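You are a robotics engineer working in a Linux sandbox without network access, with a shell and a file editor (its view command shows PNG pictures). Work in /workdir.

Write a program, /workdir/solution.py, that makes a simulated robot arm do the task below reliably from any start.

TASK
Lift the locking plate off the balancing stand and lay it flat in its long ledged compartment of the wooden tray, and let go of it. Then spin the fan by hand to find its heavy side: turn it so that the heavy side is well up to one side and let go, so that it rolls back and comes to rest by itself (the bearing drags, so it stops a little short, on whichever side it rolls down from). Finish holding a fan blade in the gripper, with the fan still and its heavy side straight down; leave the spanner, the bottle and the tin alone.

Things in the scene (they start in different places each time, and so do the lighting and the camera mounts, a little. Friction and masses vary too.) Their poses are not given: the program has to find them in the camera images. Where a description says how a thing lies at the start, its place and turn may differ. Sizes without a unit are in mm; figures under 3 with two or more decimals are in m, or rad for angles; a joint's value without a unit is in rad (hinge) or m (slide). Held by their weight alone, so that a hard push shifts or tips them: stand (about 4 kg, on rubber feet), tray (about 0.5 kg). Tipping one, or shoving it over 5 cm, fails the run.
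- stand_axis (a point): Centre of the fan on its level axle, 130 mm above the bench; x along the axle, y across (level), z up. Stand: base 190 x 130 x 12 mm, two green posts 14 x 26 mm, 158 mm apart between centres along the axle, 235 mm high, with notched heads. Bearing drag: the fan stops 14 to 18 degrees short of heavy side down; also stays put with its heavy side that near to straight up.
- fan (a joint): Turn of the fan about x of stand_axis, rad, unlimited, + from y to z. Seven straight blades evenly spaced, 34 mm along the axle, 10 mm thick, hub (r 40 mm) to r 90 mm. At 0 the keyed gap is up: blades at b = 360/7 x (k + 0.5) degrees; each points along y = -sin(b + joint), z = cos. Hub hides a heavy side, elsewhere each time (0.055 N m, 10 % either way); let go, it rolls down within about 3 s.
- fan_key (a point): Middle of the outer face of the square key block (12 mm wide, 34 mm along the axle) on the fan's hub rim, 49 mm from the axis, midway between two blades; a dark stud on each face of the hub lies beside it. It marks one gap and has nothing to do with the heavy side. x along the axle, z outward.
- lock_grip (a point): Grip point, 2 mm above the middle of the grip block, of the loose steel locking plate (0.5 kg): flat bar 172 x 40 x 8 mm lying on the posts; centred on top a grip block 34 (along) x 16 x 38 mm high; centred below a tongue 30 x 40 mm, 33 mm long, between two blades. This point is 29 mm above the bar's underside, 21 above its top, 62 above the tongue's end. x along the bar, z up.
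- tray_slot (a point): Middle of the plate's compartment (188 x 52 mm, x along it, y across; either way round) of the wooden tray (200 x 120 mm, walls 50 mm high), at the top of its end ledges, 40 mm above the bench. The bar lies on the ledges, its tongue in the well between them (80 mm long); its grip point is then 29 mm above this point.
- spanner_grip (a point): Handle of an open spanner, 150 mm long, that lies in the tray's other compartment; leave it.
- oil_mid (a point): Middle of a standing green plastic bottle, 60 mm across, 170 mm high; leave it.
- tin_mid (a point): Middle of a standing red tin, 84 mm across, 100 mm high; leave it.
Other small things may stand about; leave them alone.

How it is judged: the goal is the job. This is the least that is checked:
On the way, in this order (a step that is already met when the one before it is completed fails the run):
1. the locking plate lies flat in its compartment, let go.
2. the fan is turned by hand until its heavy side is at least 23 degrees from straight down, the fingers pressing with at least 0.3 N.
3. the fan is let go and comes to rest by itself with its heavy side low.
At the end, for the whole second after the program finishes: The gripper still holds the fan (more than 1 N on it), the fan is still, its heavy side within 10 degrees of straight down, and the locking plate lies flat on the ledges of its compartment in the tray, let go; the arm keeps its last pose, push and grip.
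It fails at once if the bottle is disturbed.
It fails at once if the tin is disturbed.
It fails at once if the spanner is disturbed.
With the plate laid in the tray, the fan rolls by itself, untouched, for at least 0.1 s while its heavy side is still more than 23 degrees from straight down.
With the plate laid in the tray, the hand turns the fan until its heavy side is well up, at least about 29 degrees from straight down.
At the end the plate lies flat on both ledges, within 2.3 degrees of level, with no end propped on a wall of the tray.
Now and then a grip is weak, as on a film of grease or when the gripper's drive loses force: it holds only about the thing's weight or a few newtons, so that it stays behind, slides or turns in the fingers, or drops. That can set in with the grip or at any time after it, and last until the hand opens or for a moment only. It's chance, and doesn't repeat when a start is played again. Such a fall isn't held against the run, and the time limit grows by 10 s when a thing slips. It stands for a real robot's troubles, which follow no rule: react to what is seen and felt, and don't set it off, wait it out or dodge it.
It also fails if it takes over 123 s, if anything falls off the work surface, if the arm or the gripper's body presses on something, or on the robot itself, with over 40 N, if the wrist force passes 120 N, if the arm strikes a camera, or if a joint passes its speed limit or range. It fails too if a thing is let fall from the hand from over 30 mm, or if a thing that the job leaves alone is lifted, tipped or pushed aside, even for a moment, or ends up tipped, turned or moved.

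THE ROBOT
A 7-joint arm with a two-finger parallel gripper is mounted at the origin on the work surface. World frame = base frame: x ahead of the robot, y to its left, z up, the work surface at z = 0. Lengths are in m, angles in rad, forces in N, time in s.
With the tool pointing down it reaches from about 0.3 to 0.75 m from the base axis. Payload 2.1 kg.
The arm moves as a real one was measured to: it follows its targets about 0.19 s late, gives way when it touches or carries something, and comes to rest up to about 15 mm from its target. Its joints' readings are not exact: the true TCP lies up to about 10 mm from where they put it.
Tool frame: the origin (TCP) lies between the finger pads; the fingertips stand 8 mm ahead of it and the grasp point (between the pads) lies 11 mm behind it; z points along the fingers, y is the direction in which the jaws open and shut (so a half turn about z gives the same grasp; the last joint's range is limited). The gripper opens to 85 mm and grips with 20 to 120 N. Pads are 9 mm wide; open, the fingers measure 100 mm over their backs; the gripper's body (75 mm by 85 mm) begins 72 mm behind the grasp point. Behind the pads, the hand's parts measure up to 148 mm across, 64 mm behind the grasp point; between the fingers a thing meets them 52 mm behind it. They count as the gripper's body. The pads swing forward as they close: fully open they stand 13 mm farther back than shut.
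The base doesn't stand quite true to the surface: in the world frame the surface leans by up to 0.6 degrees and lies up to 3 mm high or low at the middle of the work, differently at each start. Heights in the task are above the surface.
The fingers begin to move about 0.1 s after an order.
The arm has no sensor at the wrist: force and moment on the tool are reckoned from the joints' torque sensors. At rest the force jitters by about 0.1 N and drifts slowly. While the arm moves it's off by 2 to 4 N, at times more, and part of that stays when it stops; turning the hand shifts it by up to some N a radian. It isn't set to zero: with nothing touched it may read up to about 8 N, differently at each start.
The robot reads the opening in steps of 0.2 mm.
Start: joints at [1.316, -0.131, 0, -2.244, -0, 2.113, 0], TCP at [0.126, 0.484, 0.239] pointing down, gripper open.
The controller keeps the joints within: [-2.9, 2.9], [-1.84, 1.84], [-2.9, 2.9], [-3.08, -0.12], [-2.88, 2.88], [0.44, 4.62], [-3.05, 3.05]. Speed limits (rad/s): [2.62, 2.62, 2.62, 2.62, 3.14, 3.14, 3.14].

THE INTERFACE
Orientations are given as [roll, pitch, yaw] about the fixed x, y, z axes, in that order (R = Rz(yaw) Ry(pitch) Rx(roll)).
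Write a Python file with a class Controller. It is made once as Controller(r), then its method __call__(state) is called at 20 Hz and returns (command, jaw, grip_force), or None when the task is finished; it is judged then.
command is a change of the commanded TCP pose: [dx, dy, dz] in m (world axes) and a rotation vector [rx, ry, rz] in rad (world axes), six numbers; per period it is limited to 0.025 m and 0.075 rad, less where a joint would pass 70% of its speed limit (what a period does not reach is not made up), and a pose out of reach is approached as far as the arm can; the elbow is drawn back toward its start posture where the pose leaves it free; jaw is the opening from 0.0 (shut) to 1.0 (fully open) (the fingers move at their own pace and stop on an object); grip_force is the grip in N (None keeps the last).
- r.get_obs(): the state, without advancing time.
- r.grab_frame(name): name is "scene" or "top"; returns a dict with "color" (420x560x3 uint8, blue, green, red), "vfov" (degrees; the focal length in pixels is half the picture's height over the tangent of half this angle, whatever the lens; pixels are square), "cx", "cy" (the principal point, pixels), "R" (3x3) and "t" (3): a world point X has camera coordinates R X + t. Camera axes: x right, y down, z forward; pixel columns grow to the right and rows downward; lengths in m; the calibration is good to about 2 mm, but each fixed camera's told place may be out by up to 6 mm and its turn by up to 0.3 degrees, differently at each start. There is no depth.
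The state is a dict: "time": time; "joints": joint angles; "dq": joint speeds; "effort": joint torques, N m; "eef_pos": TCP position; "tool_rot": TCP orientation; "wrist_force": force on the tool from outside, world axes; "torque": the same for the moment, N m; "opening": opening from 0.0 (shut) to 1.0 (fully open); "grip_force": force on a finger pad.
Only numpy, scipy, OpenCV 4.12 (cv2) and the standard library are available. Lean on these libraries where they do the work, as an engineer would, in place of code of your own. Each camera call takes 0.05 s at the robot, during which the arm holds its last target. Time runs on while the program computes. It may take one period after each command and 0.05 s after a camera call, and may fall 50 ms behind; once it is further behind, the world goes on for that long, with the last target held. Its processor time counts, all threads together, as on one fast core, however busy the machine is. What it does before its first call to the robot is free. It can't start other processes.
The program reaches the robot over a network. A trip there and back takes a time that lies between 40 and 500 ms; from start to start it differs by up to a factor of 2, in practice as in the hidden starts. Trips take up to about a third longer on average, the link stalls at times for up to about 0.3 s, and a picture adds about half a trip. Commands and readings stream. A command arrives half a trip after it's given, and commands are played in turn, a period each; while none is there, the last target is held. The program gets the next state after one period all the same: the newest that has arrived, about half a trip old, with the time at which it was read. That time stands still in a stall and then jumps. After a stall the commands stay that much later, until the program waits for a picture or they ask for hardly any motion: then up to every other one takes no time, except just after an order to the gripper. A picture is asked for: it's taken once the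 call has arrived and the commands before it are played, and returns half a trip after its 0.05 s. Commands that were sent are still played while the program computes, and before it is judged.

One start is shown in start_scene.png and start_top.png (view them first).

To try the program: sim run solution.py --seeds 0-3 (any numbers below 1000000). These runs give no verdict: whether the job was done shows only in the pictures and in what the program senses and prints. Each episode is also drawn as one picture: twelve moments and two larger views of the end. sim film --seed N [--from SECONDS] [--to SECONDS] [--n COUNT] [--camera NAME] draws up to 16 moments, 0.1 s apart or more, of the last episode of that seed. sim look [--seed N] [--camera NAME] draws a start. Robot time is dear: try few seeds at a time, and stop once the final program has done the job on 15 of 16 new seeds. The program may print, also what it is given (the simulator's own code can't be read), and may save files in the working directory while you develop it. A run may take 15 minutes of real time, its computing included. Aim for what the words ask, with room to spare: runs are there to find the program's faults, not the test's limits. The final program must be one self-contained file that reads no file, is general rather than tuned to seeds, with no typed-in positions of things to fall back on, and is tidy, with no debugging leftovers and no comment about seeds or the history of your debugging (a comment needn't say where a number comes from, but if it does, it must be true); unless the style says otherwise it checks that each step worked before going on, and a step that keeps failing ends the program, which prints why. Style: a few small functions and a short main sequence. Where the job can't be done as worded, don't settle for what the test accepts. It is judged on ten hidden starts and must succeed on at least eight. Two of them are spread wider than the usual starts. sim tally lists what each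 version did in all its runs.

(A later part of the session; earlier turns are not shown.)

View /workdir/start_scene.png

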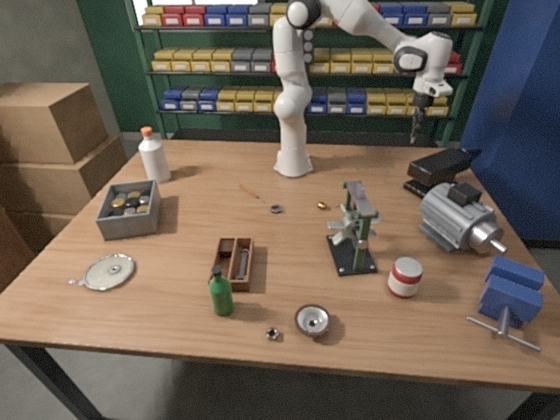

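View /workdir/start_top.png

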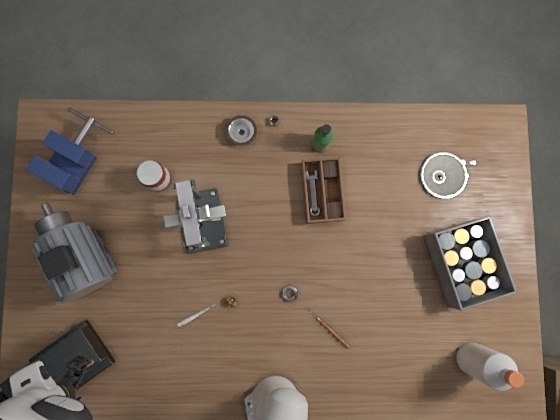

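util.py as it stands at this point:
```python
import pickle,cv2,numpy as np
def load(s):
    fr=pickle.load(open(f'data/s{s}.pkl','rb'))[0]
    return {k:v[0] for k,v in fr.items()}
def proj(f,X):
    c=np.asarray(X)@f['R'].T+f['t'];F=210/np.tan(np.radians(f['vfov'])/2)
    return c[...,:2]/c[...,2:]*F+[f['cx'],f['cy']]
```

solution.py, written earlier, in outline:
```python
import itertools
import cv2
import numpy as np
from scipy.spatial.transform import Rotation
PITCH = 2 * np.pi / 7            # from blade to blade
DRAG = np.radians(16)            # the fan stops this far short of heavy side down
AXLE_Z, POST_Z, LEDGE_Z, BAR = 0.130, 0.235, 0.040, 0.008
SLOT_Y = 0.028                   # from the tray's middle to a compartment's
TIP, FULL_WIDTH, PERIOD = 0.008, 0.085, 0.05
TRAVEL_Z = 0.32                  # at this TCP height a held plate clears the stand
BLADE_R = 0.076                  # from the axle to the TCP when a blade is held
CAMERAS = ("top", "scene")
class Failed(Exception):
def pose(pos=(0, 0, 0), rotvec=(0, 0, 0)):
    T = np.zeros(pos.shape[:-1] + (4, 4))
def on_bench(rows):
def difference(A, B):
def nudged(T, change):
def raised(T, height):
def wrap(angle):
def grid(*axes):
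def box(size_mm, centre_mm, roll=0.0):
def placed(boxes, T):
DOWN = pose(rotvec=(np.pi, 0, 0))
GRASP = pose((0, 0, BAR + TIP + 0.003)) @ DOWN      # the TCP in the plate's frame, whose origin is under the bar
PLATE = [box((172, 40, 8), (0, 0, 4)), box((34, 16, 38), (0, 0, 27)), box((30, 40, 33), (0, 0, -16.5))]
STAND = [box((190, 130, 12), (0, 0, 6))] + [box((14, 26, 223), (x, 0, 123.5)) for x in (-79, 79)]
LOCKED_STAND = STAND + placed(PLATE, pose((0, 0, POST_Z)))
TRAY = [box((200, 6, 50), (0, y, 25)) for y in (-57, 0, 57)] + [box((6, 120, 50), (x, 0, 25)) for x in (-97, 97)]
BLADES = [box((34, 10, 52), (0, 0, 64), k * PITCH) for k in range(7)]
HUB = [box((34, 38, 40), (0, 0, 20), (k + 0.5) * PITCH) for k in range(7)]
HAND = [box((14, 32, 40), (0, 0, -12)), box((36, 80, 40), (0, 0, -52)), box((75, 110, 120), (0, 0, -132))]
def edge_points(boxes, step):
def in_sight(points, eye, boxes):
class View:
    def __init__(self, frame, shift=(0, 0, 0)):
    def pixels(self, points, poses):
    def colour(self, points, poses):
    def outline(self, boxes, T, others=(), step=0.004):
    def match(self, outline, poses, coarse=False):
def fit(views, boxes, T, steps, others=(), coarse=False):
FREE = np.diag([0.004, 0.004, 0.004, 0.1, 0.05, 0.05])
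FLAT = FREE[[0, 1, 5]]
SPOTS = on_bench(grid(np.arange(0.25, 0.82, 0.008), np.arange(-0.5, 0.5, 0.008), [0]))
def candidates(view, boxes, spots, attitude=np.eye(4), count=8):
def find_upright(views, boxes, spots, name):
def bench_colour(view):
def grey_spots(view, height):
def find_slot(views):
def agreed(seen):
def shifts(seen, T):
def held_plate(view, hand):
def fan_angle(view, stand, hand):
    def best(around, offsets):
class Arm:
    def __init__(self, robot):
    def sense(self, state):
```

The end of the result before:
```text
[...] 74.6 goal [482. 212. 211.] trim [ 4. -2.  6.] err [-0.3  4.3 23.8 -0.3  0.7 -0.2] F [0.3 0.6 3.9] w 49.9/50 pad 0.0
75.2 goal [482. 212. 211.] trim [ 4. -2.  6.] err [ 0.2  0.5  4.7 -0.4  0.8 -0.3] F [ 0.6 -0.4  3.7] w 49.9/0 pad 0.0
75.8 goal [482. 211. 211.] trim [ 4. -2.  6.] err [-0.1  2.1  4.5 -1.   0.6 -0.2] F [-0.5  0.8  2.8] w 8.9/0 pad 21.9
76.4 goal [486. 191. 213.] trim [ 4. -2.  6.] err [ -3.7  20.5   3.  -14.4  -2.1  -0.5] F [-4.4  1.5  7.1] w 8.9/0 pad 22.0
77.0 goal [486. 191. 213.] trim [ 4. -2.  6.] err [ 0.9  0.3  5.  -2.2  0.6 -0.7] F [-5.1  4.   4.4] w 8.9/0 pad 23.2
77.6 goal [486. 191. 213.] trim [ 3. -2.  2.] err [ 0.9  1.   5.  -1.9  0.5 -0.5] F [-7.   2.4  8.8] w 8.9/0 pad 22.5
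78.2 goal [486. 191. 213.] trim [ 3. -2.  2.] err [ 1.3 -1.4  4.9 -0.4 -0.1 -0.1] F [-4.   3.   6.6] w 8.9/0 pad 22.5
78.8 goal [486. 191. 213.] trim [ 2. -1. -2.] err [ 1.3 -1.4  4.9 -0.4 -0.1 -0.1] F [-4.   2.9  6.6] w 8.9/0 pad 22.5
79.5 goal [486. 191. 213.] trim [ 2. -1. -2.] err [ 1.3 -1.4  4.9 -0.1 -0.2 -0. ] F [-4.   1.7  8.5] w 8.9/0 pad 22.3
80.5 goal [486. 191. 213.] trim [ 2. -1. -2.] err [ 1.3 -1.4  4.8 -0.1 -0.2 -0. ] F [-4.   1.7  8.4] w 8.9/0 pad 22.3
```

```bash
cd /workdir; cat > ov.py <<'E'
from solution import *
import pickle,sys
def crop(f,v,c,items,z=7,w=45):
    u,vv=v.pixels(np.array([c]),np.eye(4));cu,cv_=int(u[0]),int(vv[0])
    im=cv2.resize(cv2.getRectSubPix(f['color'],(2*w+1,2*w+1),(cu,cv_)),None,fx=z,fy=z,interpolation=cv2.INTER_CUBIC)
    for boxes,T,col in items:
        pts,_=v.outline(boxes,T,step=.003);u,vv=v.pixels(pts,T)
        for a,b in zip(u,vv): cv2.circle(im,(int((a-cu+w+.5)*z),int((b-cv_+w+.5)*z)),1,col,-1)
    return im
if __name__=='__main__':
  rows=[]
  for s in (0,16):
    fr,log=pickle.load(open(f'data/r{s}.pkl','rb'))
    v={n:View(f) for n,f,_,_ in fr[:2]};tr,slot=find_slot(v);c=(tr['top']@slot)[:3,3]
    n,f,t,hand=fr[2]
    V=View(f);P,sc=held_plate(V,hand);print(sc)
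    a=crop(f,V,c,[]);b=crop(f,V,c,[(PLATE,P,(0,255,255)),(TRAY,tr['scene'],(255,255,0))])
    if s==0: d=crop(fr[0][1],v['top'],c,[(TRAY,tr['top'],(255,255,0))])
    else: d=crop(fr[3][1],v['top'],c,[])
    rows.append(np.hstack([a,b,d]))
  cv2.imwrite('z.png',np.vstack(rows))
  cv2.imwrite('z2.png',crop(fr[4][1],v['scene'],c,[]))
E
python3 ov.py
```

View /workdir/z.png

View /workdir/z2.png

```text
1.5404961
2.823814
```

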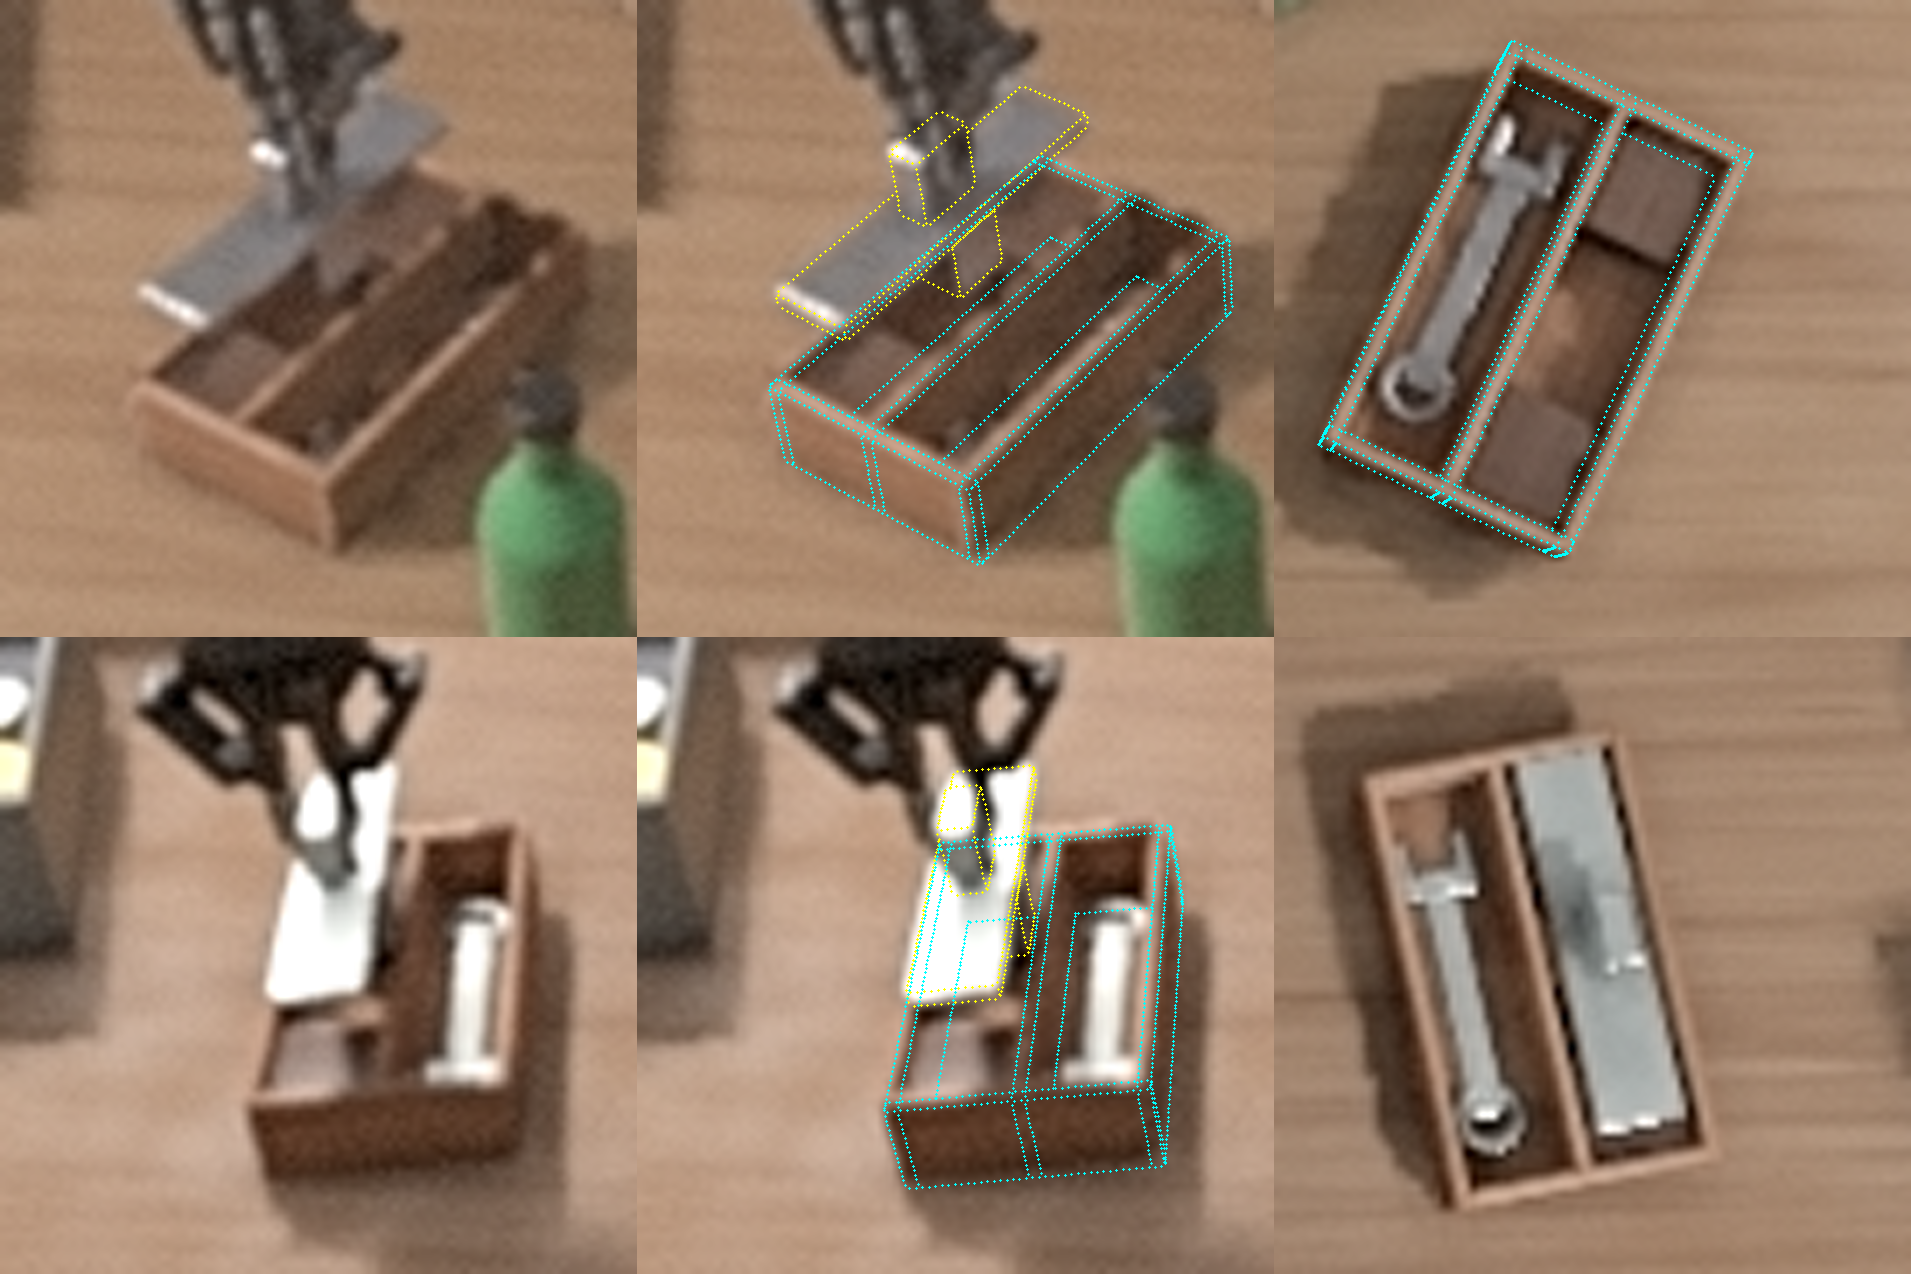

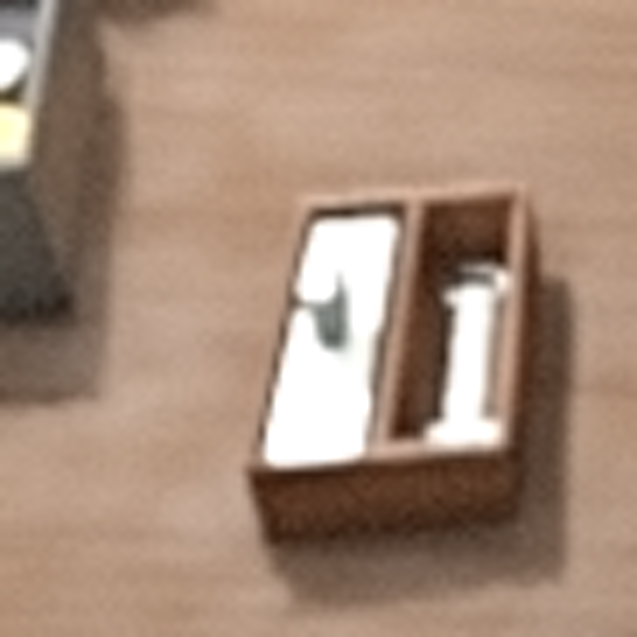

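```bash
cd /workdir; cat > t4.py <<'E'
from ov import *
fr,log=pickle.load(open('data/r0.pkl','rb'))
def at(t): return min(log,key=lambda l:abs(l[0]['time']-t))[0]
a,b=at(33.5),at(38.1)
dF=b['wrist_force']-a['wrist_force'];dM=b['torque']-a['torque']
R=Rotation.from_euler('z',-.454).as_matrix();dF=dF@R;dM=dM@R;print(dF,dM)
z=-.052
print('y',(dM[0]+z*dF[1])/dF[2],'x',(z*dF[0]-dM[1])/dF[2])
# average rectified trays
from util import load
acc={c:[] for c in CAMERAS}
xs=np.arange(-.12,.12,.00025);ys=np.arange(-.08,.08,.00025)
G=grid(ys,xs,[.05])[:,[1,0,2]]
for s in range(20):
    f=load(s);v={c:View(f[c]) for c in f};tr,slot=find_slot(v)
    for c in v:
        u,w=v[c].pixels(G,tr[c]);acc[c].append(cv2.remap(f[c]['color'],u.reshape(len(ys),-1),w.reshape(len(ys),-1),cv2.INTER_CUBIC))
ims=[]
for c in acc:
    m=np.mean(acc[c],0).astype(np.uint8);g=m.mean(2)
    for name,p,ax in(('y',g[:,160:260].mean(1)+g[:,700:800].mean(1),ys),('x',g[150:270].mean(0)+g[370:490].mean(0),xs)):
        from scipy.signal import find_peaks
        print(c,name,'ridges',(ax[find_peaks(cv2.GaussianBlur(p,(0,0),3).ravel(),prominence=15)[0]]*1e3).round(1))
    for half,B in TRAY:
        p=(B[:2,3]-half[:2]+[.12,.08])*4000;q=(B[:2,3]+half[:2]+[.12,.08])*4000
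        cv2.rectangle(m,p.round().astype(int),q.round().astype(int),(0,255,255),1)
    ims.append(m)
cv2.imwrite('z.png',np.hstack(ims))
E
python3 t4.py
```

View /workdir/z.png

```text
[-13.80645565  -3.25999499  46.95568401] [-0.10076315  4.28405123  0.25227039]
y 0.001464286849305404 x -0.07594640802725534
top y ridges [-58.2 -31.7   0.5  47.5  56.5]
top x ridges [-98.  -74.  -56.   -3.5  43.   96.5]
scene y ridges [-2.  53.5]
scene x ridges [-103.7  -37.7   92.5]
```

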